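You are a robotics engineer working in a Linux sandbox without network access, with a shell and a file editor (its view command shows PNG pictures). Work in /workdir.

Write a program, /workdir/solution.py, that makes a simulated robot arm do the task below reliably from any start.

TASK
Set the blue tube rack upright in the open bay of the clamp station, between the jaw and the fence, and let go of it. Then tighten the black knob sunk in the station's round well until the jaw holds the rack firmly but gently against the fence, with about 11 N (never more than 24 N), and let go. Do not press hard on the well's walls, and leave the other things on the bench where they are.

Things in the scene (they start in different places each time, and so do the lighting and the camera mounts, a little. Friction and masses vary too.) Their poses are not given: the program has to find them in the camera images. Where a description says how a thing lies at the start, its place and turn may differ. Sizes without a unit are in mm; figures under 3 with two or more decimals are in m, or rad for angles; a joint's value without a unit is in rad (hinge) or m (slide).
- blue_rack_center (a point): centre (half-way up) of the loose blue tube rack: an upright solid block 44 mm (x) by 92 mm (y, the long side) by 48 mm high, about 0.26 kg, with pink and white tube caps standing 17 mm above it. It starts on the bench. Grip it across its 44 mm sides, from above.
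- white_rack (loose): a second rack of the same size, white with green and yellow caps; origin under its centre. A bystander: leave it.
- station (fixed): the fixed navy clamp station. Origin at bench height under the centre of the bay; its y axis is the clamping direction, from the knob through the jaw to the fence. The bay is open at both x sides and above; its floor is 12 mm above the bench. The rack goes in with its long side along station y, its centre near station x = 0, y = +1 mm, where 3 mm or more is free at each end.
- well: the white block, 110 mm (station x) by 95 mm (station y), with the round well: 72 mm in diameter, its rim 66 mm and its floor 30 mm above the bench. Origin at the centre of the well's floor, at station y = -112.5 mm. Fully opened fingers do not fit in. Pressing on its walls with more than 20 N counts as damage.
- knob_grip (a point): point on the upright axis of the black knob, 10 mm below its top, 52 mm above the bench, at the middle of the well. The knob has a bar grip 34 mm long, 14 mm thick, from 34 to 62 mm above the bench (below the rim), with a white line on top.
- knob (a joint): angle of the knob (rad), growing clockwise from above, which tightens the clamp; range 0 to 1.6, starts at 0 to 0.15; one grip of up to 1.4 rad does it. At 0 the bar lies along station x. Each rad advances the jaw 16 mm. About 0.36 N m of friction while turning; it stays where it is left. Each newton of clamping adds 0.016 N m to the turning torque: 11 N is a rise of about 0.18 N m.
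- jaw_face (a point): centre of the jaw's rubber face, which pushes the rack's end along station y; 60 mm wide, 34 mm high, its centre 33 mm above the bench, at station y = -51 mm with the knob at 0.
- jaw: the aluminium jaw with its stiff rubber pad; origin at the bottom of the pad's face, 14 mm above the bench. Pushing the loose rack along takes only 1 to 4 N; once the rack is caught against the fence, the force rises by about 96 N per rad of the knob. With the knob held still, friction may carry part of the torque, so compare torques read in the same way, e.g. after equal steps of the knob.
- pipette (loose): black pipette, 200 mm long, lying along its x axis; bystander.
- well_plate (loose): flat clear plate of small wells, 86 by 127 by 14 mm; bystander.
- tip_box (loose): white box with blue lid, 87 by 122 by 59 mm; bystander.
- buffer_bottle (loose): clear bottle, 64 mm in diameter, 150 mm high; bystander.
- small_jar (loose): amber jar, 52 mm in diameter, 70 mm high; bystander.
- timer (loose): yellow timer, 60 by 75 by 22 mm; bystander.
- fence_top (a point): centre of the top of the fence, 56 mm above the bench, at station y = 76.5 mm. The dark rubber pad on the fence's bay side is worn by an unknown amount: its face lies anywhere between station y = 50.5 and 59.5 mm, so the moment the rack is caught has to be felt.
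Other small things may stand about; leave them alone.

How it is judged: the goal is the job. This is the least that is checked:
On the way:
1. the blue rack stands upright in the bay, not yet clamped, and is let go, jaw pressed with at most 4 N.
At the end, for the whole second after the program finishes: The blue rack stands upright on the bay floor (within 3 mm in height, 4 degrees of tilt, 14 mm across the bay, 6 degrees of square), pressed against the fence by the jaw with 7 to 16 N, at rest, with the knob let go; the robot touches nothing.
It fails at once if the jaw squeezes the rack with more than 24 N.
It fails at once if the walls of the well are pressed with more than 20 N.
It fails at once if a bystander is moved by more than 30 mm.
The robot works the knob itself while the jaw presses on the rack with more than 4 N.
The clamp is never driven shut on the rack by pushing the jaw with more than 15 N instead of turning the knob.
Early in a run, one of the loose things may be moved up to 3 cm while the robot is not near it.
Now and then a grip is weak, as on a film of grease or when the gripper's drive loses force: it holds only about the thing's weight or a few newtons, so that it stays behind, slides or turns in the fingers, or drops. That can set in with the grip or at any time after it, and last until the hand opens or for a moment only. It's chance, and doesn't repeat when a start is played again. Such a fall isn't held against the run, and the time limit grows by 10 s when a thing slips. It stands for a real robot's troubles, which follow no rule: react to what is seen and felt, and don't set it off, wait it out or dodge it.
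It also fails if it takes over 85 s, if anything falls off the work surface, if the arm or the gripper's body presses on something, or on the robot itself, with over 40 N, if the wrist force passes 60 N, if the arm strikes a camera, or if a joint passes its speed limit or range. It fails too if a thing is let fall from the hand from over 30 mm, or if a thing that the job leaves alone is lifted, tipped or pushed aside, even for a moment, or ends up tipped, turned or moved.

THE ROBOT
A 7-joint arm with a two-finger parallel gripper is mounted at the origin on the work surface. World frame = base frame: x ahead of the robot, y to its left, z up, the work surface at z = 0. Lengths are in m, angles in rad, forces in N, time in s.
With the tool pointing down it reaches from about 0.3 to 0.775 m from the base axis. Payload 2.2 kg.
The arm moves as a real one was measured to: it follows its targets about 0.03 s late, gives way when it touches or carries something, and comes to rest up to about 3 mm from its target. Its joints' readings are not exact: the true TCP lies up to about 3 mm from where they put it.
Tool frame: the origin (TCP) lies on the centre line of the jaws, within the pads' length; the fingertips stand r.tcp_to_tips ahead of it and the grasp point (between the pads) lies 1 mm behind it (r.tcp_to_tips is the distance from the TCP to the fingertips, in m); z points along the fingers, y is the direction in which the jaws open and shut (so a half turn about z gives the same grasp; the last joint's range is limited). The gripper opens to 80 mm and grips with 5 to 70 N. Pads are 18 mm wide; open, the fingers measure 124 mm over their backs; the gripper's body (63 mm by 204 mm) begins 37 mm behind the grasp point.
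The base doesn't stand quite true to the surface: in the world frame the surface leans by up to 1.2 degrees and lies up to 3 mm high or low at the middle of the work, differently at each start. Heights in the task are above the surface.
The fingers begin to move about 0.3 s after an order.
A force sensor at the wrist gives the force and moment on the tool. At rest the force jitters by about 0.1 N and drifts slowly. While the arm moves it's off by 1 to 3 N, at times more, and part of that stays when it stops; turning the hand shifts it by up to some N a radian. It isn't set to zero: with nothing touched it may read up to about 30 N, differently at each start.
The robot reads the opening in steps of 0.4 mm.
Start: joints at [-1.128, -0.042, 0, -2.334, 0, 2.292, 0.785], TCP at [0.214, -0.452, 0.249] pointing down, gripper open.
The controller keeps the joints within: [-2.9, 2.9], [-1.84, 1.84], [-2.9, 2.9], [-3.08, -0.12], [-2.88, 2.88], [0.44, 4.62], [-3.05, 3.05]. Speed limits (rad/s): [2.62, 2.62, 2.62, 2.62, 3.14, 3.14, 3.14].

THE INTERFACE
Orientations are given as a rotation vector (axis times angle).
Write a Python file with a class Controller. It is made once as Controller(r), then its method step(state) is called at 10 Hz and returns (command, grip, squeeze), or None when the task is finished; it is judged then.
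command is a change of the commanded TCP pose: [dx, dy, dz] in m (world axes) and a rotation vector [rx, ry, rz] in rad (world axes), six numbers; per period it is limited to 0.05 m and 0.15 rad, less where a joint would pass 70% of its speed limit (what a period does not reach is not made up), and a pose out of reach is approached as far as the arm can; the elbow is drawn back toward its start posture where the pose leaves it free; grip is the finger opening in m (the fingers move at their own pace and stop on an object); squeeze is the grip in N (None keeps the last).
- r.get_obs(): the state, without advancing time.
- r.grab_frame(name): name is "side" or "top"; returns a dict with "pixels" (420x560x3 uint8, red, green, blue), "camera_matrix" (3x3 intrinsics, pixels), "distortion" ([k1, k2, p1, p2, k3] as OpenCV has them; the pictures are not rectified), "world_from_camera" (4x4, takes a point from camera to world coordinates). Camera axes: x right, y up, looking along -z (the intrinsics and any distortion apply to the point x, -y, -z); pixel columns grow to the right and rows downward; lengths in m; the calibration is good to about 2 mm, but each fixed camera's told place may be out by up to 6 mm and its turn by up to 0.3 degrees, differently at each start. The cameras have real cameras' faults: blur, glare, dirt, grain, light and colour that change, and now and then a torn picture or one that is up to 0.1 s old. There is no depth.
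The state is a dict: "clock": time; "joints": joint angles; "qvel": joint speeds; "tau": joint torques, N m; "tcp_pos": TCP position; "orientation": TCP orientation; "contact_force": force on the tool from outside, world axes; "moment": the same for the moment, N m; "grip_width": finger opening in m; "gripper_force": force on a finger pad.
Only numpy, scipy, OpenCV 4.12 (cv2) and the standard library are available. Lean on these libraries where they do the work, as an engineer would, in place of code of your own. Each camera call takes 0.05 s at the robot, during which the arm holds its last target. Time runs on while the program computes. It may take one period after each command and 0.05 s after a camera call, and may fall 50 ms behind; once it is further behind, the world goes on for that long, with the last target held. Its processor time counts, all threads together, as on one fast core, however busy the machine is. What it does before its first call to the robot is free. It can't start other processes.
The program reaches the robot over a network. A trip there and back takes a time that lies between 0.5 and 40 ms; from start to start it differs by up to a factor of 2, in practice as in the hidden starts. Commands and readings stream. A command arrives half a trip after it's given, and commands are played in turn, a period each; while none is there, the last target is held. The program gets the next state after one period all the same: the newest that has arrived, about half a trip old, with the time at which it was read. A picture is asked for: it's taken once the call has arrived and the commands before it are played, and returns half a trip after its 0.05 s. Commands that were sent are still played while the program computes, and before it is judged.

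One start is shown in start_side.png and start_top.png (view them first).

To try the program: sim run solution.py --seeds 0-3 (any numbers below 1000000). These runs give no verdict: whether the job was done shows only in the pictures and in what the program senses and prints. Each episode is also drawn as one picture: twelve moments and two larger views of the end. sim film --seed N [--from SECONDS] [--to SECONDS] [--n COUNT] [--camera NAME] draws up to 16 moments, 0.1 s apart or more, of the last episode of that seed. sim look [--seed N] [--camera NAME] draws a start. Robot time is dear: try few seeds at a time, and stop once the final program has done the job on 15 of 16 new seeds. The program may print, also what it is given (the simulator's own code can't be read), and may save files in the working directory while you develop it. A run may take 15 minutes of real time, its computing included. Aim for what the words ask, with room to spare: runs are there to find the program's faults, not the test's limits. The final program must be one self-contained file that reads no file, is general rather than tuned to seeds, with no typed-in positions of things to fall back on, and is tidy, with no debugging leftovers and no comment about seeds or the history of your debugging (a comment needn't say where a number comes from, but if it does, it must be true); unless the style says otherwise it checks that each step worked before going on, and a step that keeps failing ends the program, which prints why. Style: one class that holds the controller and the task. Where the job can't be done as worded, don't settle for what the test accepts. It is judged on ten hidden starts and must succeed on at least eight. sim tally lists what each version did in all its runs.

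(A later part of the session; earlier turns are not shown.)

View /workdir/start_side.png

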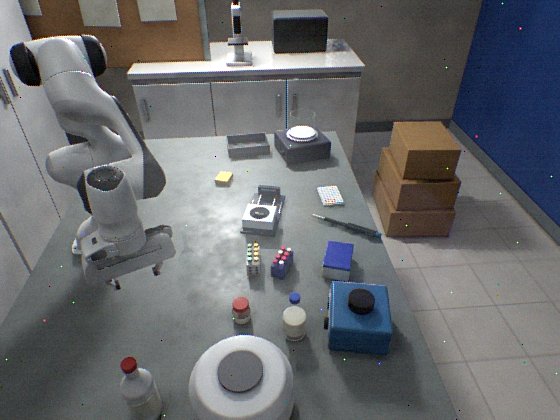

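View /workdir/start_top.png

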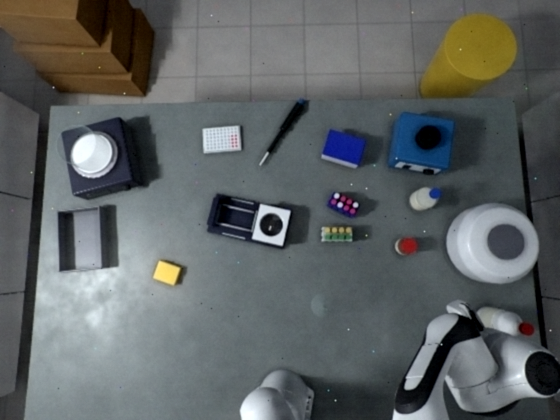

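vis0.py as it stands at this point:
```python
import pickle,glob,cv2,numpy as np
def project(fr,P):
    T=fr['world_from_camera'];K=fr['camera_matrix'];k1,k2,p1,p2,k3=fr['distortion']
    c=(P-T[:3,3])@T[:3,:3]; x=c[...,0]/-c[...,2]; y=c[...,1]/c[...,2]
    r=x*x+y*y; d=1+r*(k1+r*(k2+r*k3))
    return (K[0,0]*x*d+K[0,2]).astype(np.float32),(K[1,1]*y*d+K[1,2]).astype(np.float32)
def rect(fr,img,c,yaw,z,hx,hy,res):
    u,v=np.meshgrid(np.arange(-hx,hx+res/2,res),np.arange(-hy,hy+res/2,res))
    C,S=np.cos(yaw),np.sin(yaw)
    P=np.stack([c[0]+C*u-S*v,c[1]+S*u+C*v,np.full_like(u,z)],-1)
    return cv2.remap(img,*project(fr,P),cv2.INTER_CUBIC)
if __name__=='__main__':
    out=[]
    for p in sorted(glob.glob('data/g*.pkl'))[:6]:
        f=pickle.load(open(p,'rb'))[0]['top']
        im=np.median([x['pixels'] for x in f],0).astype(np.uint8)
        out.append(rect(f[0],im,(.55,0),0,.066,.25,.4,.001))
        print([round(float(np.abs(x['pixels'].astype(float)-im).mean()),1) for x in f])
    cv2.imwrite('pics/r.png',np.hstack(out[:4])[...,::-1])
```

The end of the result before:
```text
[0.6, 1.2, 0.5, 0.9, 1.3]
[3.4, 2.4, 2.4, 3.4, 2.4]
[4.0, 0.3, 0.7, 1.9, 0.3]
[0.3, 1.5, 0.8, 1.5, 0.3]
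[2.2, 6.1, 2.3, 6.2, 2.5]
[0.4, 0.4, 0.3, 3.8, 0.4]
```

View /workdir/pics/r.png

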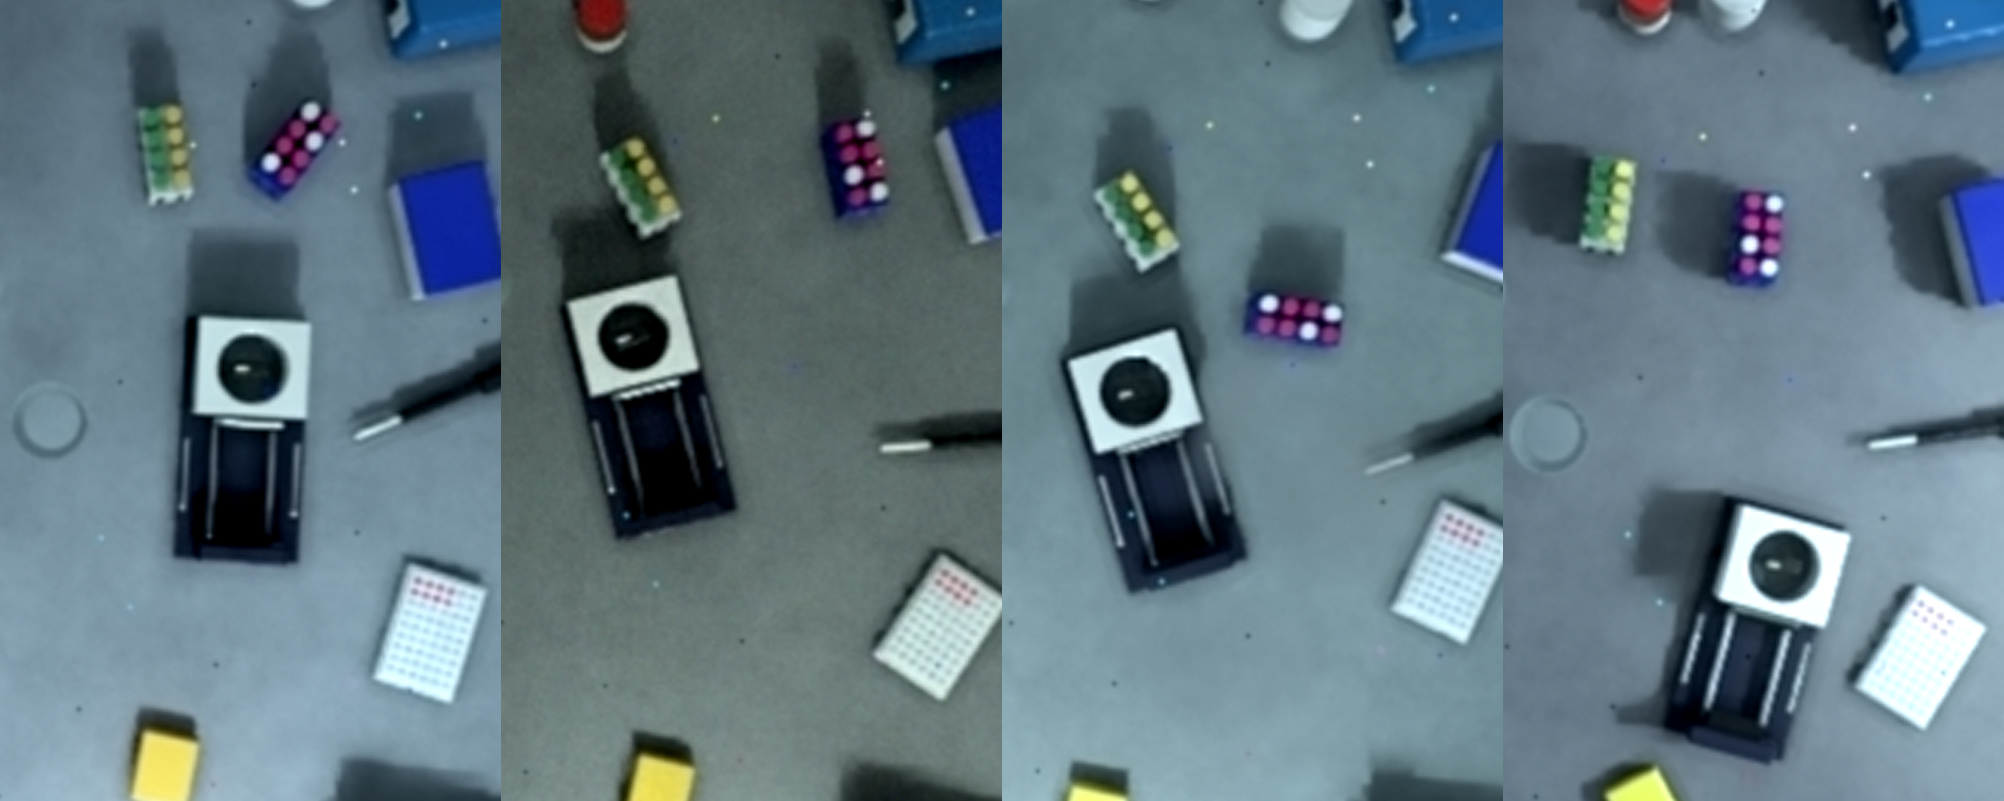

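```bash
cd /workdir; cat > vis1.py <<'E'
import pickle,glob,cv2,numpy as np,time
from scipy.optimize import minimize
from vis0 import project
def grid(hx,hy,res):
    return np.meshgrid(np.arange(-hx,hx+res/2,res),np.arange(-hy,hy+res/2,res))
def sample(fr,pose,u,v,z):
    C,S=np.cos(pose[2]),np.sin(pose[2])
    P=np.stack([pose[0]+C*u-S*v,pose[1]+S*u+C*v,z+0*u],-1)
    return cv2.remap(fr['pixels'],*project(fr,P),cv2.INTER_CUBIC)
soft=lambda d:1/(1+np.exp(np.clip(-d/.0012,-30,30)))
def well_look(u,v):
    block=soft(.055-abs(u))*soft(.0475-abs(v))*soft(np.hypot(u,v)-.036)
    mask=((abs(u)<.062)&(abs(v)<.053)&(np.hypot(u,v)>.022))|((abs(u)<.018)&(v>.08)&(v<.16))
    return block[...,None]*np.ones(3),mask
def rack_look(u,v,px=.010,py=.021):
    img=np.zeros(u.shape+(3,))+[.05,.05,.35]
    for i,x in enumerate((-px,px)):
        for j in range(4):
            a=soft(.008-np.hypot(u-x,v-(j-1.5)*py))[...,None]
            col=[.9,.9,.95] if (i,j) in((1,0),(1,3),(0,2)) else [.75,.2,.45]
            img+=a*(np.array(col)-img)
    return img,(abs(u)<.02)&(abs(v)<.042)
def ncc(a,b):
    a=a-a.mean(0);b=b-b.mean(0)
    return (a*b).sum()/np.sqrt((a*a).sum()*(b*b).sum()+1e-9)
def find(fr,look,z,half,step):
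    res=.004
    U,V=grid(.3,.5,res); c=(.55,0,0)
    im=sample(fr,c,U,V,z)
    u,v=grid(half,half,res); n=u.shape[0]//2
    best=[]
    for a in np.arange(0,2*np.pi,step):
        t,m=look(np.cos(a)*u+np.sin(a)*v,-np.sin(a)*u+np.cos(a)*v)
        s=cv2.matchTemplate(cv2.copyMakeBorder(im,n,n,n,n,cv2.BORDER_REPLICATE),t.astype(np.float32),cv2.TM_CCOEFF_NORMED,mask=m.astype(np.float32))
        s[~np.isfinite(s)]=0
        i=np.unravel_index(s.argmax(),s.shape); best.append((s[i],c[0]+U[i],V[i],a))
    best.sort(reverse=True)
    u,v=grid(half,half,.0015); t,m=look(u,v); u,v,t=u[m][:,None],v[m][:,None],t[m]
    p0=np.array(best[0][1:])
    r=minimize(lambda p:-ncc(sample(fr,p,u,v,z)[:,0],t),p0,method='Nelder-Mead',options=dict(initial_simplex=p0+np.vstack([np.zeros(3),np.diag([.002,.002,.05])]),xatol=1e-4,fatol=1e-5))
    other=max([b[0] for b in best if np.hypot(b[1]-p0[0],b[2]-p0[1])>.03]+[0])
    return r.x,-r.fun,best[0][0],other
if __name__=='__main__':
    A=[];B=[]
    for p in sorted(glob.glob('data/g*.pkl')):
        f=pickle.load(open(p,'rb'))[0]['top']
        fr=dict(f[0],pixels=np.median([x['pixels'] for x in f],0).astype(np.float32))
        t=time.process_time();w=find(fr,well_look,.066,.16,np.radians(10));t1=time.process_time();r=find(fr,rack_look,.065,.048,np.radians(10));t2=time.process_time()
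        print(np.round(w[0],4),np.round(w[1:],2),np.round(r[0],4),np.round(r[1:],2),t1-t,t2-t1)
        A.append(sample(fr,w[0],*grid(.07,.07,.0005),.066));B.append(sample(fr,r[0],*grid(.07,.07,.0005),.065))
    A.append(np.mean(A,0));B.append(np.mean(B,0))
    o=np.vstack([np.hstack(A),np.hstack(B)]).clip(0,255).astype(np.uint8).copy()
    for k in range(len(A)):
        cv2.rectangle(o,(281*k+30,45),(281*k+250,235),(255,0,0));cv2.circle(o,(281*k+140,140),72,(255,0,0))
        for x in(-20,20):
            for y in(-63,-21,21,63): cv2.circle(o,(281*k+140+x,281+140+y),2,(0,255,0))
    cv2.imwrite('pics/r.png',o[...,::-1])
E
python3 vis1.py
```

View /workdir/pics/r.png

```text
[ 0.5524 -0.0322  0.055 ] [0.95 0.91 0.  ] [ 0.599  -0.2572  3.8002] [0.89 0.83 0.64] 5.700113456 5.584428118999999
[ 0.432  -0.0644  6.0367] [0.97 0.91 0.  ] [ 0.6611 -0.2383  6.0745] [0.85 0.79 0.63] 5.989800413000001 5.568231209999997
[ 0.4327 -0.0089  5.9888] [0.97 0.94 0.  ] [ 0.5972 -0.0816  4.863 ] [0.9  0.84 0.53] 7.139983997000002 5.852135618000002
[0.5808 0.1661 0.2761] [0.94 0.89 0.5 ] [ 0.5584 -0.1658  0.084 ] [0.9  0.8  0.51] 6.251373910999995 6.546304067000001
[ 0.6277 -0.0574  6.0301] [0.95 0.89 0.54] [ 0.5921 -0.2888  4.1739] [0.9  0.81 0.56] 6.492759630000002 7.053459231000005
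[0.5726 0.0151 6.1484] [0.94 0.9  0.5 ] [ 0.3928 -0.152   6.1147] [0.91 0.88 0.55] 6.762472176000003 7.478026424999996
```

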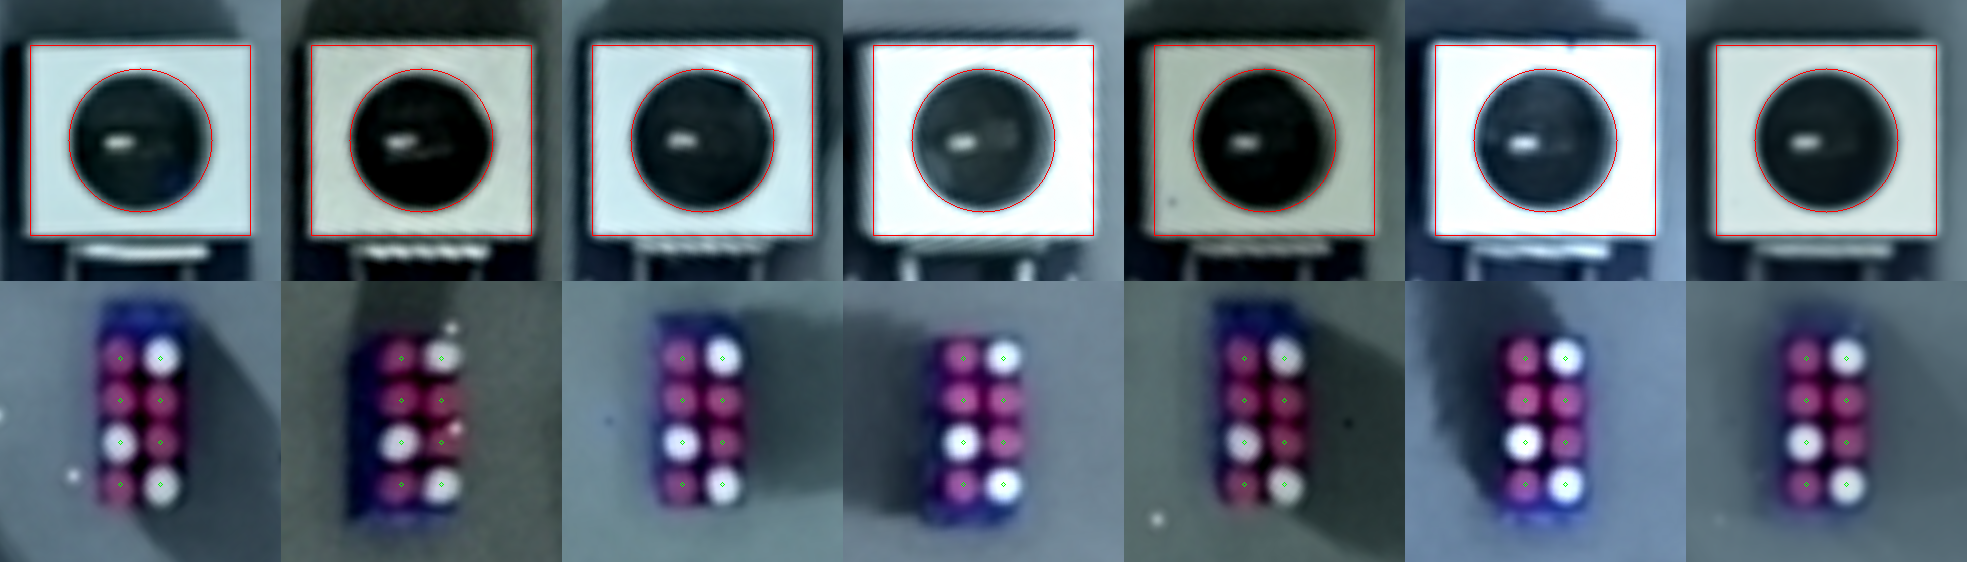

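```bash
cd /workdir; mkdir -p logs; cat > base.py <<'E'
import cv2
import numpy as np
from scipy.optimize import minimize
from scipy.spatial.transform import Rotation

DT = 0.1
UP = np.array([0.0, 0.0, 1.0])
RIM_Z = 0.066
CAPS_Z = 0.065

class Controller:
    def __init__(self, r):
        cv2.setNumThreads(1)
        self.r = r
        self.opening = 0.08
        self.squeeze = 20.0
        self.task = self.run()
        self.log=[]; self.tag=''

    def step(self, state):
        self.s = state
        motion = next(self.task, None)
        self.log.append(dict(state,cmd=motion,tag=self.tag))
        if motion is None:
            import pickle,os
            pickle.dump(self.log,open('/workdir/logs/exp_%d.pkl'%os.getpid(),'wb')); print('log',os.getpid())
            return None
        return motion, self.opening, self.squeeze

    def picture(self, count=3):
        frames = [self.r.grab_frame("top") for _ in range(count)]
        pixels = np.median([f["pixels"] for f in frames], axis=0).astype(np.float32)
        return dict(frames[0], pixels=pixels)

    @staticmethod
    def grid(half_u, half_v, pitch):
        nu, nv = round(half_u / pitch), round(half_v / pitch)
        return np.meshgrid(np.arange(-nu, nu + 1) * pitch, np.arange(-nv, nv + 1) * pitch)

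    @staticmethod
    def sample(frame, pose, u, v, z):
        c, s = np.cos(pose[2]), np.sin(pose[2])
        world = np.stack([pose[0] + c * u - s * v, pose[1] + s * u + c * v, np.full_like(u, z)], -1)
        mount, K = frame["world_from_camera"], frame["camera_matrix"]
        cam = (world - mount[:3, 3]) @ mount[:3, :3]
        x, y = -cam[..., 0] / cam[..., 2], cam[..., 1] / cam[..., 2]
        k1, k2, p1, p2, k3 = frame["distortion"]
        r2 = x * x + y * y
        radial = 1 + r2 * (k1 + r2 * (k2 + r2 * k3))
        col = K[0, 0] * (x * radial + 2 * p1 * x * y + p2 * (r2 + 2 * x * x)) + K[0, 2]
        row = K[1, 1] * (y * radial + 2 * p2 * x * y + p1 * (r2 + 2 * y * y)) + K[1, 2]
        return cv2.remap(frame["pixels"], col.astype(np.float32), row.astype(np.float32), cv2.INTER_CUBIC)

    @staticmethod
    def inside(distance):
        return 0.5 + 0.5 * np.tanh(distance / 0.0024)

    def well_model(self, u, v):
        radius = np.hypot(u, v)
        white = self.inside(0.055 - abs(u)) * self.inside(0.0475 - abs(v)) * self.inside(radius - 0.036)
        block = (abs(u) < 0.062) & (abs(v) < 0.053) & (radius > 0.022)
        bay = (abs(u) < 0.018) & (v > 0.08) & (v < 0.16)
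        return np.dstack([white] * 3), block | bay

    def rack_model(self, u, v):
        colour = np.zeros(u.shape + (3,)) + (0.05, 0.05, 0.35)
        for i, column in enumerate(("ppwp", "wppw")):
            for j, cap in enumerate(column):
                cover = self.inside(0.008 - np.hypot(u - (i - 0.5) * 0.021, v - (j - 1.5) * 0.021))
                colour += cover[..., None] * (((0.9, 0.9, 0.95) if cap == "w" else (0.75, 0.2, 0.45)) - colour)
        return colour, (abs(u) < 0.021) & (abs(v) < 0.042)

    @staticmethod
    def peaks(score, u, v, count):
        found = []
        for _ in range(count):
            i = np.unravel_index(score.argmax(), score.shape)
            found.append((u[i], v[i]))
            score = np.where(np.hypot(u - u[i], v - v[i]) < 0.06, -np.inf, score)
        return found

    def refine(self, frame, model, z, pose):
        u, v = self.grid(0.065, 0.16, 0.002)
        colour, mask = model(u, v)
        u, v, colour = u[mask][None], v[mask][None], colour[mask] - colour[mask].mean(0)
        def mismatch(p):
            seen = self.sample(frame, p, u, v, z)[0]
            seen = seen - seen.mean(0)
            return -np.sum(seen * colour) / (np.linalg.norm(seen) * np.linalg.norm(colour) + 1e-9)
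        simplex = np.asarray(pose) + np.vstack([np.zeros(3), np.diag([0.003, 0.003, 0.06])])
        fit = minimize(mismatch, pose, method="Nelder-Mead", options=dict(initial_simplex=simplex, xatol=3e-4, fatol=1e-4))
        return fit.x, -fit.fun

    def search(self, frame, model, z, half_u, half_v, spots):
        pitch, margin = 0.004, 0.016
        template = model(*self.grid(half_u, half_v, pitch))[0].astype(np.float32)
        u, v = self.grid(half_u + margin, half_v + margin, pitch)
        fits = []
        for x, y in spots:
            tries = []
            for yaw in np.radians(np.arange(0, 360, 10)):
                score = cv2.matchTemplate(self.sample(frame, (x, y, yaw), u, v, z), template, cv2.TM_CCOEFF_NORMED)
                _, best, _, where = cv2.minMaxLoc(score)
                du, dv = np.array(where) * pitch - margin
                tries.append((best, x + du * np.cos(yaw) - dv * np.sin(yaw), y + du * np.sin(yaw) + dv * np.cos(yaw), yaw))
            fits.append(max(tries))
        x, y, yaw = max(fits)[1:]
        return max((self.refine(frame, model, z, (x, y, a)) for a in (yaw, yaw + np.pi)), key=lambda f: f[1])

    def bench_view(self, frame):
        x, y = self.grid(0.28, 0.48, 0.004)
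        x = x + 0.52
        return x, y, self.sample(frame, (0, 0, 0), x, y, RIM_Z)

    def find_well(self, frame):
        x, y, view = self.bench_view(frame)
        radius = np.hypot(*self.grid(0.048, 0.048, 0.004))
        ring, hole = (radius > 0.038) & (radius < 0.046), radius < 0.032
        score = cv2.filter2D(view.min(2), -1, ring / ring.sum() - hole / hole.sum())
        return self.search(frame, self.well_model, RIM_Z, 0.06, 0.052, self.peaks(score, x, y, 3))

    def find_rack(self, frame):
        x, y, view = self.bench_view(frame)
        pink = np.minimum(view[..., 0], view[..., 2]) - view[..., 1]
        score = cv2.GaussianBlur(np.maximum(pink, 0), (0, 0), 5)
        return self.search(frame, self.rack_model, CAPS_Z, 0.02, 0.04, self.peaks(score, x, y, 3))

    @property
    def pos(self): return np.array(self.s["tcp_pos"])
    @property
    def rot(self): return Rotation.from_rotvec(self.s["orientation"])
    @property
    def yaw(self):
        x = self.rot.apply([1, 0, 0]); return np.arctan2(x[1], x[0])
    @property
    def force(self): return np.array(self.s["contact_force"])

    def wait(self, n):
        for _ in range(n): yield np.zeros(6)

    def move(self, goal, yaw, speed=0.25, fix=1):
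        for k in range(fix+1):
            turn = (yaw - self.yaw + np.pi) % (2*np.pi) - np.pi
            lean = (Rotation.from_euler("xz", [np.pi, self.yaw]) * self.rot.inv()).as_rotvec()
            d = np.r_[goal - self.pos, lean + turn * UP]
            n = int(np.ceil(max(np.linalg.norm(d[:3])/speed, abs(turn)/0.9)*1.5/DT + (2 if k==0 else 0)))
            t = np.linspace(0,1,n+1)
            for f in np.diff(t*t*(3-2*t)): yield d*f
            yield from self.wait(4)
            print(self.tag,k,np.round((goal-self.pos)*1e3,1),round((yaw - self.yaw + np.pi) % (2*np.pi) - np.pi,4))
E
cat > t.py <<'E'
import pickle,glob,numpy as np,time
from base import *
c=Controller.__new__(Controller);cv2.setNumThreads(1)
for p in sorted(glob.glob('data/g*.pkl')):
    f=pickle.load(open(p,'rb'))[0]['top']
    fr=dict(f[0],pixels=np.median([x['pixels'] for x in f],0).astype(np.float32))
    t=time.process_time();w=c.find_well(fr);t1=time.process_time();r=c.find_rack(fr);t2=time.process_time()
    print(np.round(w[0],4),np.round(w[1:],2),np.round(r[0],4),np.round(r[1:],2),round(t1-t,2),round(t2-t1,2))
E
python3 t.py
cp base.py exp.py; cat >> exp.py <<'E'

    def probe(self,d,travel,speed=0.01):
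        yield from self.wait(2)
        f0=self.force
        for i in range(int(travel/speed/DT)):
            yield np.r_[d*speed*DT,0,0,0]
            if -(self.force-f0)@d>5: break
        yield from self.wait(4)
        p=self.pos
        print(self.tag,'hit',np.round(self.R.inv().apply(p-self.o)*1e3,1),np.round(self.force-f0,1))
        return p
    def run(self):
        fr=self.picture(); w,_=self.find_well(fr); print(w,self.find_rack(fr))
        R=self.R=Rotation.from_euler('z',w[2]); o=self.o=np.r_[w[:2],0]
        P=lambda *a:o+R.apply(a)
        self.opening=0; self.squeeze=40
        self.tag='go'
        yield from self.move(np.r_[self.pos[:2]+[.1,.1],.25],self.yaw,fix=0)
        yield from self.move(P(.042,.034,.2),w[2],fix=0)
        yield from self.move(P(.042,.034,.088),w[2])
        self.tag='z'
        p=yield from self.probe(-UP,.03); z=p[2]
        for name,a in(('+x',(1,0)),('+y',(0,1)),('-x',(-1,0)),('-y',(0,-1))):
            a=np.array(a); xy=a*[.055+.024,.0475+.024]
            self.tag='m'
            yield from self.move(np.r_[self.pos[:2],z+.012],w[2],fix=0)
            yield from self.move(P(*xy,z+.012),w[2],fix=0)
            yield from self.move(P(*xy,z-.008),w[2])
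            self.tag=name
            d=-R.apply([*a,0])
            yield from self.probe(d,.03)
            self.tag='m'
            yield from self.move(self.pos-d*.006,w[2],fix=0)
        yield from self.move(np.r_[self.pos[:2],z+.03],w[2],fix=0)
E
sim run exp.py --seeds 0,4
```

```text
[ 0.5524 -0.0323  6.339 ] [0.95] [ 0.5992 -0.2572  3.7975] [0.9] 1.37 0.82
[ 0.432  -0.0646  6.0379] [0.97] [ 0.6612 -0.2384  6.0714] [0.86] 0.95 0.72
[ 0.4327 -0.0089  5.9891] [0.97] [ 0.5973 -0.0815  4.8617] [0.91] 0.79 0.78
[0.5809 0.1661 6.5559] [0.94] [ 0.5584 -0.1658  0.0835] [0.91] 1.06 0.81
[ 0.6277 -0.0574  6.0267] [0.94] [ 0.5922 -0.2887  4.172 ] [0.91] 0.88 0.71
[0.5726 0.0151 6.1491] [0.94] [ 0.3928 -0.1521  6.1133] [0.91] 0.81 0.72
seed 0: ran (36.49 s, 0.68 s of it while the program computed)
  peaks (forces smoothed over 0.04 s; joint_speed as a share of its limit): {'wrist_N': 10.35, 'joint_speed': 0.2}
  printed:
    [ 0.43268966 -0.00883679  5.98826577] (array([ 0.59733427, -0.08144283,  4.85962623]), np.float64(0.9080483186748606))
    go 0 [-0.7  0.7  0.1] 0.0004
    go 0 [ 1.3 -0.  -0.5] 0.0003
    go 0 [-0.9  0.3  0.8] 0.0011
    go 1 [-0.4 -0.1  0.1] -0.0001
    z hit [41.  33.7 76.4] [-4.  -0.2  9.9]
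    m 0 [-0.6  0.   2.4] 0.0004
    m 0 [-0.4  0.1  0. ] -0.0003
    m 0 [-0.2 -0.2  0.7] 0.0003
    m 1 [-0.2  0.   0.4] 0.0
    +x hit [59.3 -0.1 68.3] [ 5.6 -1.5 -2.7]
    m 0 [ 3.8 -0.9 -0.9] 0.0007
    m 0 [-0.  -0.1  0.1] 0.0004
    m 0 [-0.4 -0.4  0.6] 0.003
    m 0 [-0.2  0.2  0. ] -0.0012
    m 1 [0.2 0.3 0.2] -0.0017
    +y hit [ 0.1 60.2 68.3] [ 1.8  5.3 -0.5]
    m 0 [ 1.5  3.8 -0.2] -0.0007
    m 0 [ 0.1  0.3 -0.7] 0.0017
    m 0 [ 0.1 -0.7  0.2] 0.0002
    m 0 [-0.6  0.2  0.4] 0.0001
    m 1 [-0.3  0.   0.2] -0.0002
    -x hit [-68.3  -0.3  69.4] [-6.5  1.6  4.2]
    m 0 [-3.7  1.3  1. ] -0.0007
    m 0 [ 0.2 -0.4 -0.8] 0.0009
    m 0 [-0.4  0.2  0.2] -0.0001
    m 0 [-0.1 -0.2  0.6] 0.0014
    m 1 [-0.2 -0.1  0.3] 0.0005
    -y hit [ -0.4 -63.2  68.4] [-2.3 -7.1  0.6]
    m 0 [-1.6 -4.6  0. ] 0.0002
    m 0 [ 0.4  0.  -0.8] -0.0015
    log 4198
seed 4: ran (36.6 s, 0.27 s of it while the program computed)
  peaks (forces smoothed over 0.04 s; joint_speed as a share of its limit): {'wrist_N': 7.3, 'joint_speed': 0.24}
  printed:
    [ 0.62773247 -0.05745632  6.02865091] (array([ 0.59221309, -0.28870332,  4.17201294]), np.float64(0.9068875321828237))
    go 0 [-0.6  0.7  0.1] 0.0004
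    go 0 [0.4 0.1 0.8] 0.0015
    go 0 [-0.1  0.1 -0.4] -0.0
    go 1 [0.2 0.  0.2] -0.0
    z hit [41.  33.8 75.7] [-3.  -0.1  6.9]
    m 0 [-0.4  0.   3. ] 0.0001
    m 0 [-0.4 -0.1  0. ] -0.0008
    m 0 [-0.1  0.1  0.2] 0.0006
    m 1 [-0.1  0.   0.2] 0.0002
    +x hit [69.1  0.  67.4] [ 6.3 -1.5 -1.6]
    m 0 [ 3.4 -0.7 -0.7] 0.0005
    m 0 [ 0.1 -0.1  0.3] 0.0003
    m 0 [-0.3 -0.2  0.2] 0.0009
    m 0 [-0.2 -0.  -0.1] -0.0004
    m 1 [0.3 0.1 0.2] -0.0007
    +y hit [ 0.4 65.7 67.2] [ 2.7  5.5 -1.1]
    m 0 [ 1.5  4.3 -0. ] -0.0014
    m 0 [ 0.4 -0.1 -0.8] 0.0003
    m 0 [0.1 0.3 0.2] 0.0019
    m 0 [-0.7 -0.1  0.1] 0.0
    m 1 [-0.1 -0.1  0.4] -0.0001
    -x hit [-58.8   0.   68.5] [-5.6  1.3  2.2]
    m 0 [-3.7  0.9  0.9] -0.0008
    m 0 [ 0.6 -0.1 -0.6] -0.0005
    m 0 [-0.5 -0.   0.2] -0.0005
    m 0 [-0.   0.1  0.2] 0.0007
    m 1 [-0.  -0.1  0.2] 0.0009
    -y hit [ -0.5 -57.6  67.7] [-1.2 -5.4 -0.6]
    m 0 [-1.2 -4.3  0. ] 0.0019
    m 0 [ 0.2 -0.  -0.3] 0.0
    log 4197
seed 0 drawn, picture: /workdir/pics/film_8_0.png
seed 4 drawn, picture: /workdir/pics/film_8_4.png
2 run
```

```bash
cd /workdir; python3 -c "import matplotlib; print(matplotlib.__version__)"; cat > d.py <<'E'
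import pickle,sys,numpy as np
np.set_printoptions(precision=2,suppress=True,linewidth=200,floatmode='fixed')
L=pickle.load(open(sys.argv[1],'rb'))
for s in L:
    if s['tag'] in sys.argv[2:]: print('%.2f'%s['clock'],s['tag'],s['tcp_pos']*1e3,s['contact_force'],np.round(s['moment']*100,1),'%.1f %.1f'%(s['grip_width']*1e3,s['gripper_force']))
E
python3 d.py logs/exp_4198.pkl go z +x +y
```

View /workdir/pics/film_8_0.png

```text
0.00 go [ 213.93 -451.13  248.51] [ 2.40  4.60 -7.70] [14.10 -1.20  3.40] 80.6 0.0
0.97 go [ 214.35 -450.93  248.51] [ 1.79  4.39 -7.92] [10.50  3.70  2.70] 80.6 0.0
1.07 go [ 218.31 -448.19  248.18] [ 1.17  4.04 -7.67] [4.50 7.60 4.10] 80.6 0.0
1.18 go [ 227.59 -439.64  247.95] [ 1.99  3.46 -8.04] [9.30 3.30 3.60] 80.6 0.0
1.27 go [ 239.56 -427.72  248.68] [ 1.90  4.33 -7.70] [14.20 -0.30  4.40] 75.8 0.0
1.38 go [ 252.04 -414.74  249.19] [ 2.12  5.23 -8.31] [13.70  1.20  5.00] 66.4 0.0
1.48 go [ 265.47 -401.29  249.17] [ 2.13  4.58 -7.70] [14.10  0.70  3.30] 56.5 0.0
1.57 go [ 279.28 -387.61  249.23] [ 2.17  4.94 -7.82] [15.80 -0.80  3.70] 46.6 0.0
1.68 go [ 291.89 -374.83  249.53] [ 2.27  4.55 -7.73] [18.50 -3.70  3.90] 36.3 0.0
1.77 go [ 302.36 -364.12  249.76] [ 2.38  5.73 -7.85] [16.90 -4.00  4.40] 26.5 0.0
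1.88 go [ 310.14 -356.27  249.80] [ 2.71  5.08 -7.77] [20.60 -4.60  3.20] 16.6 0.0
1.98 go [ 314.32 -352.09  249.80] [ 2.86  4.86 -7.82] [21.10 -5.80  3.50] 6.3 0.0
2.08 go [ 314.87 -351.54  249.80] [ 2.70  4.90 -8.05] [16.80 -4.00  4.80] 0.8 0.0
2.17 go [ 314.02 -352.31  249.83] [ 1.89  4.51 -7.94] [13.60  1.20  5.10] 0.4 0.0
2.27 go [ 314.15 -352.19  249.86] [ 2.32  5.02 -7.86] [14.90  0.10  3.30] 0.4 0.0
2.38 go [ 314.59 -351.80  249.88] [ 2.34  4.66 -7.94] [15.60 -1.90  4.50] 0.4 0.0
2.48 go [ 314.67 -351.52  249.75] [ 2.01  4.35 -8.09] [11.90  2.70  3.20] 0.4 0.0
2.58 go [ 316.01 -349.12  249.19] [ 2.01  3.95 -7.65] [9.00 0.80 4.30] 0.4 0.0
2.67 go [ 318.88 -343.36  248.39] [ 2.32  4.49 -8.02] [11.90 -0.90  4.30] 0.4 0.0
2.77 go [ 322.51 -335.16  247.42] [ 2.50  4.43 -8.62] [12.20  1.70  4.50] 0.4 0.0
2.88 go [ 327.21 -324.86  246.06] [ 2.14  3.88 -7.91] [10.90  2.20  4.80] 0.4 0.0
2.98 go [ 333.11 -312.41  244.31] [ 2.04  4.03 -7.67] [12.10  1.60  4.60] 0.4 0.0
3.08 go [ 339.74 -298.21  242.38] [ 1.90  5.01 -7.25] [12.50  3.90  3.70] 0.4 0.0
3.17 go [ 346.99 -282.48  240.29] [ 1.47  4.19 -8.33] [10.90  1.70  3.60] 0.4 0.0
3.27 go [ 354.84 -265.43  237.98] [ 1.90  4.36 -7.46] [12.30  1.30  5.00] 0.4 0.0
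3.38 go [ 363.19 -247.30  235.50] [ 1.02  3.80 -8.10] [11.30  2.90  3.80] 0.4 0.0
3.48 go [ 371.92 -228.31  232.91] [ 1.54  4.58 -8.17] [12.40  4.50  3.30] 0.4 0.0
3.58 go [ 380.91 -208.69  230.23] [ 1.58  3.97 -7.94] [11.10  4.00  2.40] 0.4 0.0
3.67 go [ 389.82 -188.64  227.83] [ 0.66  4.09 -7.95] [11.90  4.90  3.40] 0.4 0.0
3.77 go [ 398.43 -168.30  225.92] [ 1.10  4.01 -7.18] [10.90  5.00  3.50] 0.4 0.0
3.88 go [ 407.24 -147.98  223.22] [ 1.70  4.73 -7.30] [11.40  2.30  4.50] 0.4 0.0
3.98 go [ 416.04 -128.00  219.67] [ 0.58  4.19 -7.94] [11.80  4.30  2.40] 0.4 0.0
4.08 go [ 425.19 -108.52  216.94] [ 1.23  3.87 -7.12] [9.70 4.60 3.10] 0.4 0.0
4.17 go [433.96 -89.53 214.68] [ 0.66  3.56 -7.50] [9.80 5.20 2.30] 0.4 0.0
4.28 go [442.08 -71.66 212.27] [ 0.87  4.16 -7.07] [11.90  5.60  1.90] 0.4 0.0
4.38 go [449.76 -55.03 209.82] [-0.13  5.10 -7.76] [11.40  6.30  2.60] 0.4 0.0
4.47 go [456.91 -39.76 207.66] [ 0.76  5.14 -8.42] [10.40  5.00  1.80] 0.4 0.0
4.58 go [463.33 -26.07 205.79] [ 0.37  4.53 -8.17] [11.80  5.20  2.90] 0.4 0.0
4.67 go [468.91 -14.13 204.14] [ 0.27  3.75 -8.01] [13.20  6.30  1.70] 0.4 0.0
4.78 go [473.61  -4.08 202.72] [-0.14  3.73 -7.64] [11.90  6.10  1.90] 0.4 0.0
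4.88 go [477.30   3.98 201.62] [ 0.28  3.97 -7.89] [12.20  4.90  3.20] 0.4 0.0
4.97 go [479.85   9.26 200.91] [ 0.26  4.11 -8.04] [11.80  5.40  3.00] 0.4 0.0
5.08 go [481.21  11.64 200.53] [ 0.39  4.15 -8.05] [11.90  4.60  2.20] 0.4 0.0
5.17 go [481.47  11.72 200.47] [-0.07  3.85 -7.71] [9.80 5.80 2.50] 0.4 0.0
5.28 go [481.48  11.22 200.48] [-0.03  3.79 -7.72] [8.20 7.20 1.50] 0.4 0.0
5.38 go [481.48  11.35 200.49] [ 0.08  4.25 -7.70] [9.60 6.20 3.50] 0.4 0.0
5.47 go [481.48  11.53 200.49] [-0.01  4.08 -7.68] [10.30  7.40  2.60] 0.4 0.0
5.58 go [481.48  11.44 199.81] [-0.04  4.09 -7.19] [7.60 7.20 0.70] 0.4 0.0
5.67 go [481.55  11.49 194.22] [ 0.69  4.14 -5.78] [8.20 4.80 2.40] 0.4 0.0
5.78 go [481.32  11.59 180.29] [ 0.17  3.53 -6.49] [9.20 7.80 3.00] 0.4 0.0
5.88 go [481.40  11.47 161.84] [ 0.30  3.44 -6.96] [9.20 6.20 1.90] 0.4 0.0
5.97 go [481.74  11.30 143.02] [ 0.38  3.68 -7.06] [9.00 6.10 2.20] 0.4 0.0
6.08 go [481.95  11.35 124.76] [ 0.09  4.60 -7.29] [9.60 5.30 2.10] 0.4 0.0
6.17 go [481.71  11.39 107.79] [-0.36  3.90 -7.21] [9.00 6.60 1.70] 0.4 0.0
6.28 go [481.68  11.33  94.52] [-0.62  4.06 -8.34] [11.10  9.00  2.50] 0.4 0.0
6.38 go [482.34  11.28  87.35] [ 0.42  4.18 -9.00] [9.90 4.90 1.00] 0.4 0.0
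6.47 go [483.05  11.22  86.60] [-0.28  4.43 -7.48] [9.20 8.90 3.00] 0.4 0.0
6.58 go [483.74  11.24  87.37] [-0.05  4.12 -7.65] [9.40 5.70 2.10] 0.4 0.0
6.67 go [483.71  11.10  87.29] [ 0.09  4.14 -7.37] [11.00  7.00  1.40] 0.4 0.0
6.78 go [483.65  11.17  87.18] [ 0.05  3.99 -7.80] [11.40  6.20  2.60] 0.4 0.0
6.88 go [483.64  11.50  87.23] [ 0.08  4.05 -7.78] [10.50  6.20  1.50] 0.4 0.0
6.97 go [483.47  11.65  87.88] [ 0.07  4.27 -7.59] [10.80  7.50  0.70] 0.4 0.0
7.08 go [483.38  11.44  88.18] [ 0.08  4.11 -7.62] [9.30 7.30 1.70] 0.4 0.0
7.17 go [483.23  11.56  88.03] [-0.14  4.43 -7.95] [9.80 6.50 3.10] 0.4 0.0
7.28 z [483.18  11.62  87.95] [ 0.19  4.28 -7.98] [10.20  6.70  1.50] 0.4 0.0
7.38 z [483.15  11.54  87.88] [ 0.52  4.22 -7.85] [8.10 6.40 2.00] 0.4 0.0
7.47 z [483.15  11.52  87.87] [ 0.16  4.21 -7.93] [8.10 4.60 2.60] 0.4 0.0
7.58 z [483.08  11.53  87.80] [ 0.18  4.29 -7.73] [11.20  6.10  2.40] 0.4 0.0
7.67 z [482.74  11.48  87.55] [ 0.04  4.22 -7.70] [9.80 6.30 1.20] 0.4 0.0
7.78 z [482.33  11.44  87.04] [ 0.08  4.31 -7.63] [10.60  8.50  2.10] 0.4 0.0
7.88 z [482.25  11.47  85.97] [ 0.30  4.53 -7.81] [10.60  5.10  1.50] 0.4 0.0
7.97 z [482.15  11.45  84.66] [-0.10  4.05 -7.89] [10.40  6.40  1.90] 0.4 0.0
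8.07 z [482.09  11.43  83.67] [ 0.36  4.49 -7.68] [8.70 5.20 2.90] 0.4 0.0
8.18 z [482.02  11.45  82.80] [ 0.18  4.38 -7.57] [9.30 6.70 2.20] 0.4 0.0
8.28 z [481.92  11.46  81.79] [ 0.34  4.25 -7.76] [9.60 6.90 1.20] 0.4 0.0
8.38 z [481.83  11.45  80.71] [ 0.18  3.98 -8.00] [9.50 5.80 1.20] 0.4 0.0
8.47 z [481.74  11.44  79.70] [ 0.05  4.03 -7.38] [11.60  5.10  2.20] 0.4 0.0
8.57 z [481.67  11.45  78.73] [ 0.12  3.98 -7.77] [10.00  6.60  1.80] 0.4 0.0
8.68 z [481.68  11.46  77.74] [ 0.07  3.98 -7.88] [10.00  5.30  2.50] 0.4 0.0
8.78 z [481.70  11.46  76.73] [ 0.74  4.05 -7.76] [10.90  6.70  3.70] 0.4 0.0
8.88 z [481.77  11.46  76.55] [-2.77  3.75 -3.19] [ 9.50 69.00  5.60] 0.4 2.3
8.97 z [481.75  11.45  76.51] [-2.99  3.70 -1.41] [12.90 77.10  5.50] 0.4 3.1
9.07 z [481.73  11.45  76.48] [-3.24  4.02 -0.10] [13.70 81.00  4.30] 0.4 3.8
9.18 z [481.73  11.45  76.47] [-3.57  3.95  0.76] [15.20 85.70  6.40] 0.4 4.1
9.28 z [481.71  11.44  76.45] [-3.64  4.19  1.50] [15.10 88.30  7.50] 0.4 4.5
12.38 +x [508.52 -31.81  68.08] [ 0.14  4.32 -8.08] [9.10 6.50 2.30] 0.4 0.0
12.47 +x [508.52 -31.82  68.07] [-0.01  4.26 -7.49] [10.30  6.20  1.60] 0.4 0.0
12.57 +x [508.52 -31.81  68.07] [ 0.18  4.10 -7.52] [10.40  5.50  2.40] 0.4 0.0
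12.68 +x [508.42 -31.74  68.04] [ 0.29  4.06 -7.82] [9.90 2.70 3.50] 0.4 0.0
12.78 +x [507.43 -31.42  67.91] [ 0.09  4.24 -7.98] [9.30 4.60 2.40] 0.4 0.0
12.88 +x [506.17 -31.04  68.05] [ 0.03  4.38 -7.68] [10.60  5.70  1.10] 0.4 0.0
12.97 +x [505.18 -30.78  68.27] [ 0.39  4.09 -7.66] [8.90 4.20 1.40] 0.4 0.0
13.07 +x [504.25 -30.54  68.26] [ 0.52  4.12 -7.94] [10.80  4.60  0.90] 0.4 0.0
13.18 +x [503.30 -30.25  68.17] [ 0.23  4.15 -7.73] [10.20  4.40  1.40] 0.4 0.0
13.28 +x [502.31 -29.96  68.16] [ 0.14  4.13 -8.13] [8.20 5.20 0.90] 0.4 0.0
13.38 +x [501.37 -29.69  68.21] [ 0.31  4.17 -7.80] [9.60 5.20 2.90] 0.4 0.0
13.47 +x [500.41 -29.42  68.22] [-0.12  4.06 -7.73] [8.60 4.50 1.80] 0.4 0.0
13.57 +x [499.45 -29.14  68.19] [ 0.21  3.98 -7.94] [8.30 4.90 0.80] 0.4 0.0
13.68 +x [498.49 -28.86  68.19] [ 0.20  4.23 -7.67] [10.40  5.10  3.20] 0.4 0.0
13.78 +x [497.53 -28.59  68.20] [ 0.14  4.04 -7.58] [10.40  6.20  2.80] 0.4 0.0
13.88 +x [496.58 -28.31  68.21] [ 0.01  4.21 -7.55] [10.50  5.70  1.70] 0.4 0.0
13.97 +x [495.62 -28.03  68.20] [-0.27  4.15 -7.19] [9.30 6.80 2.40] 0.4 0.0
14.07 +x [494.66 -27.74  68.20] [ 0.31  4.26 -7.59] [10.70  5.50  0.50] 0.4 0.0
14.18 +x [493.70 -27.44  68.20] [ 0.06  4.40 -7.70] [10.70  4.70  2.40] 0.4 0.0
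14.28 +x [492.75 -27.15  68.20] [ 0.21  4.02 -7.63] [8.50 5.40 2.20] 0.4 0.0
14.38 +x [491.79 -26.86  68.20] [ 0.16  4.01 -7.48] [10.20  5.70  1.30] 0.4 0.0
14.47 +x [490.83 -26.57  68.20] [ 0.26  4.04 -7.61] [9.80 4.60 2.50] 0.4 0.0
14.57 +x [489.88 -26.28  68.21] [ 0.23  3.98 -7.52] [8.70 5.20 0.90] 0.4 0.0
14.68 +x [489.57 -26.19  68.29] [ 2.35  3.46 -8.68] [ -3.80 -42.50   4.40] 0.4 1.2
14.78 +x [489.51 -26.18  68.30] [ 3.73  3.32 -9.34] [ -3.50 -68.40   3.50] 0.4 1.7
14.88 +x [489.44 -26.16  68.31] [  5.11   2.81 -10.06] [ -17.60 -101.10    5.60] 0.4 2.5
14.97 +x [489.42 -26.16  68.31] [  5.59   2.80 -10.18] [ -17.60 -113.20    7.40] 0.4 2.8
15.07 +x [489.42 -26.16  68.32] [  5.60   2.73 -10.15] [ -18.00 -111.00    5.50] 0.4 2.8
15.18 +x [489.42 -26.17  68.31] [  5.61   2.82 -10.01] [ -18.20 -108.70    8.00] 0.4 2.8
19.27 +y [453.23  59.31  68.22] [ 0.07  4.14 -7.67] [11.30  7.00  2.90] 0.4 0.0
19.38 +y [453.23  59.30  68.22] [ 0.04  4.18 -7.79] [9.20 5.50 1.60] 0.4 0.0
19.48 +y [453.23  59.29  68.22] [ 0.15  4.06 -8.00] [9.70 7.30 0.80] 0.4 0.0
19.57 +y [453.25  59.09  68.22] [ 0.39  4.34 -7.79] [11.40  6.90  1.90] 0.4 0.0
19.68 +y [453.36  58.16  68.21] [ 0.12  4.13 -7.89] [11.30  6.90  2.30] 0.4 0.0
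19.77 +y [453.34  57.21  68.13] [ 0.09  4.18 -7.62] [10.20  6.00  1.90] 0.4 0.0
19.88 +y [452.95  56.42  68.03] [-0.18  4.03 -7.80] [10.80  6.00  1.70] 0.4 0.0
19.98 +y [452.58  55.57  68.12] [ 0.15  3.97 -7.77] [10.30  6.90  2.10] 0.4 0.0
20.07 +y [452.26  54.69  68.20] [ 0.25  4.38 -7.68] [10.60  5.50  2.40] 0.4 0.0
20.18 +y [451.93  53.78  68.18] [ 0.48  4.21 -7.34] [12.20  4.20  2.00] 0.4 0.0
20.27 +y [451.62  52.76  68.18] [ 0.20  3.97 -7.78] [10.00  6.20  2.20] 0.4 0.0
20.38 +y [451.32  51.77  68.23] [ 0.24  4.05 -7.71] [9.20 4.80 3.10] 0.4 0.0
20.48 +y [450.99  50.84  68.25] [ 0.25  4.23 -7.60] [9.80 3.80 3.40] 0.4 0.0
20.57 +y [450.67  49.90  68.27] [ 0.50  4.18 -7.76] [10.30  4.30  1.90] 0.4 0.0
20.68 +y [450.40  48.92  68.29] [ 0.47  4.46 -8.02] [17.70  5.10  3.00] 0.4 0.2
20.77 +y [450.36  48.85  68.29] [ 0.87  6.31 -8.38] [ 59.40 -12.50   2.60] 0.4 1.2
20.88 +y [450.34  48.81  68.29] [ 1.62  7.24 -8.64] [ 80.30 -23.30   4.90] 0.4 1.7
20.98 +y [450.31  48.76  68.29] [ 1.88  8.83 -8.86] [110.70 -29.00   6.10] 0.4 2.4
21.07 +y [450.30  48.75  68.30] [ 2.24  9.39 -9.16] [121.00 -33.50   5.50] 0.4 2.7
21.18 +y [450.30  48.75  68.30] [ 1.84  9.32 -8.83] [120.80 -32.20   5.70] 0.4 2.7
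21.27 +y [450.30  48.74  68.30] [ 2.10  9.52 -8.83] [122.30 -32.10   5.50] 0.4 2.7
Traceback (most recent call last):
  File "<string>", line 1, in <module>
    import matplotlib; print(matplotlib.__version__)
    ^^^^^^^^^^^^^^^^^
ModuleNotFoundError: No module named 'matplotlib'
```

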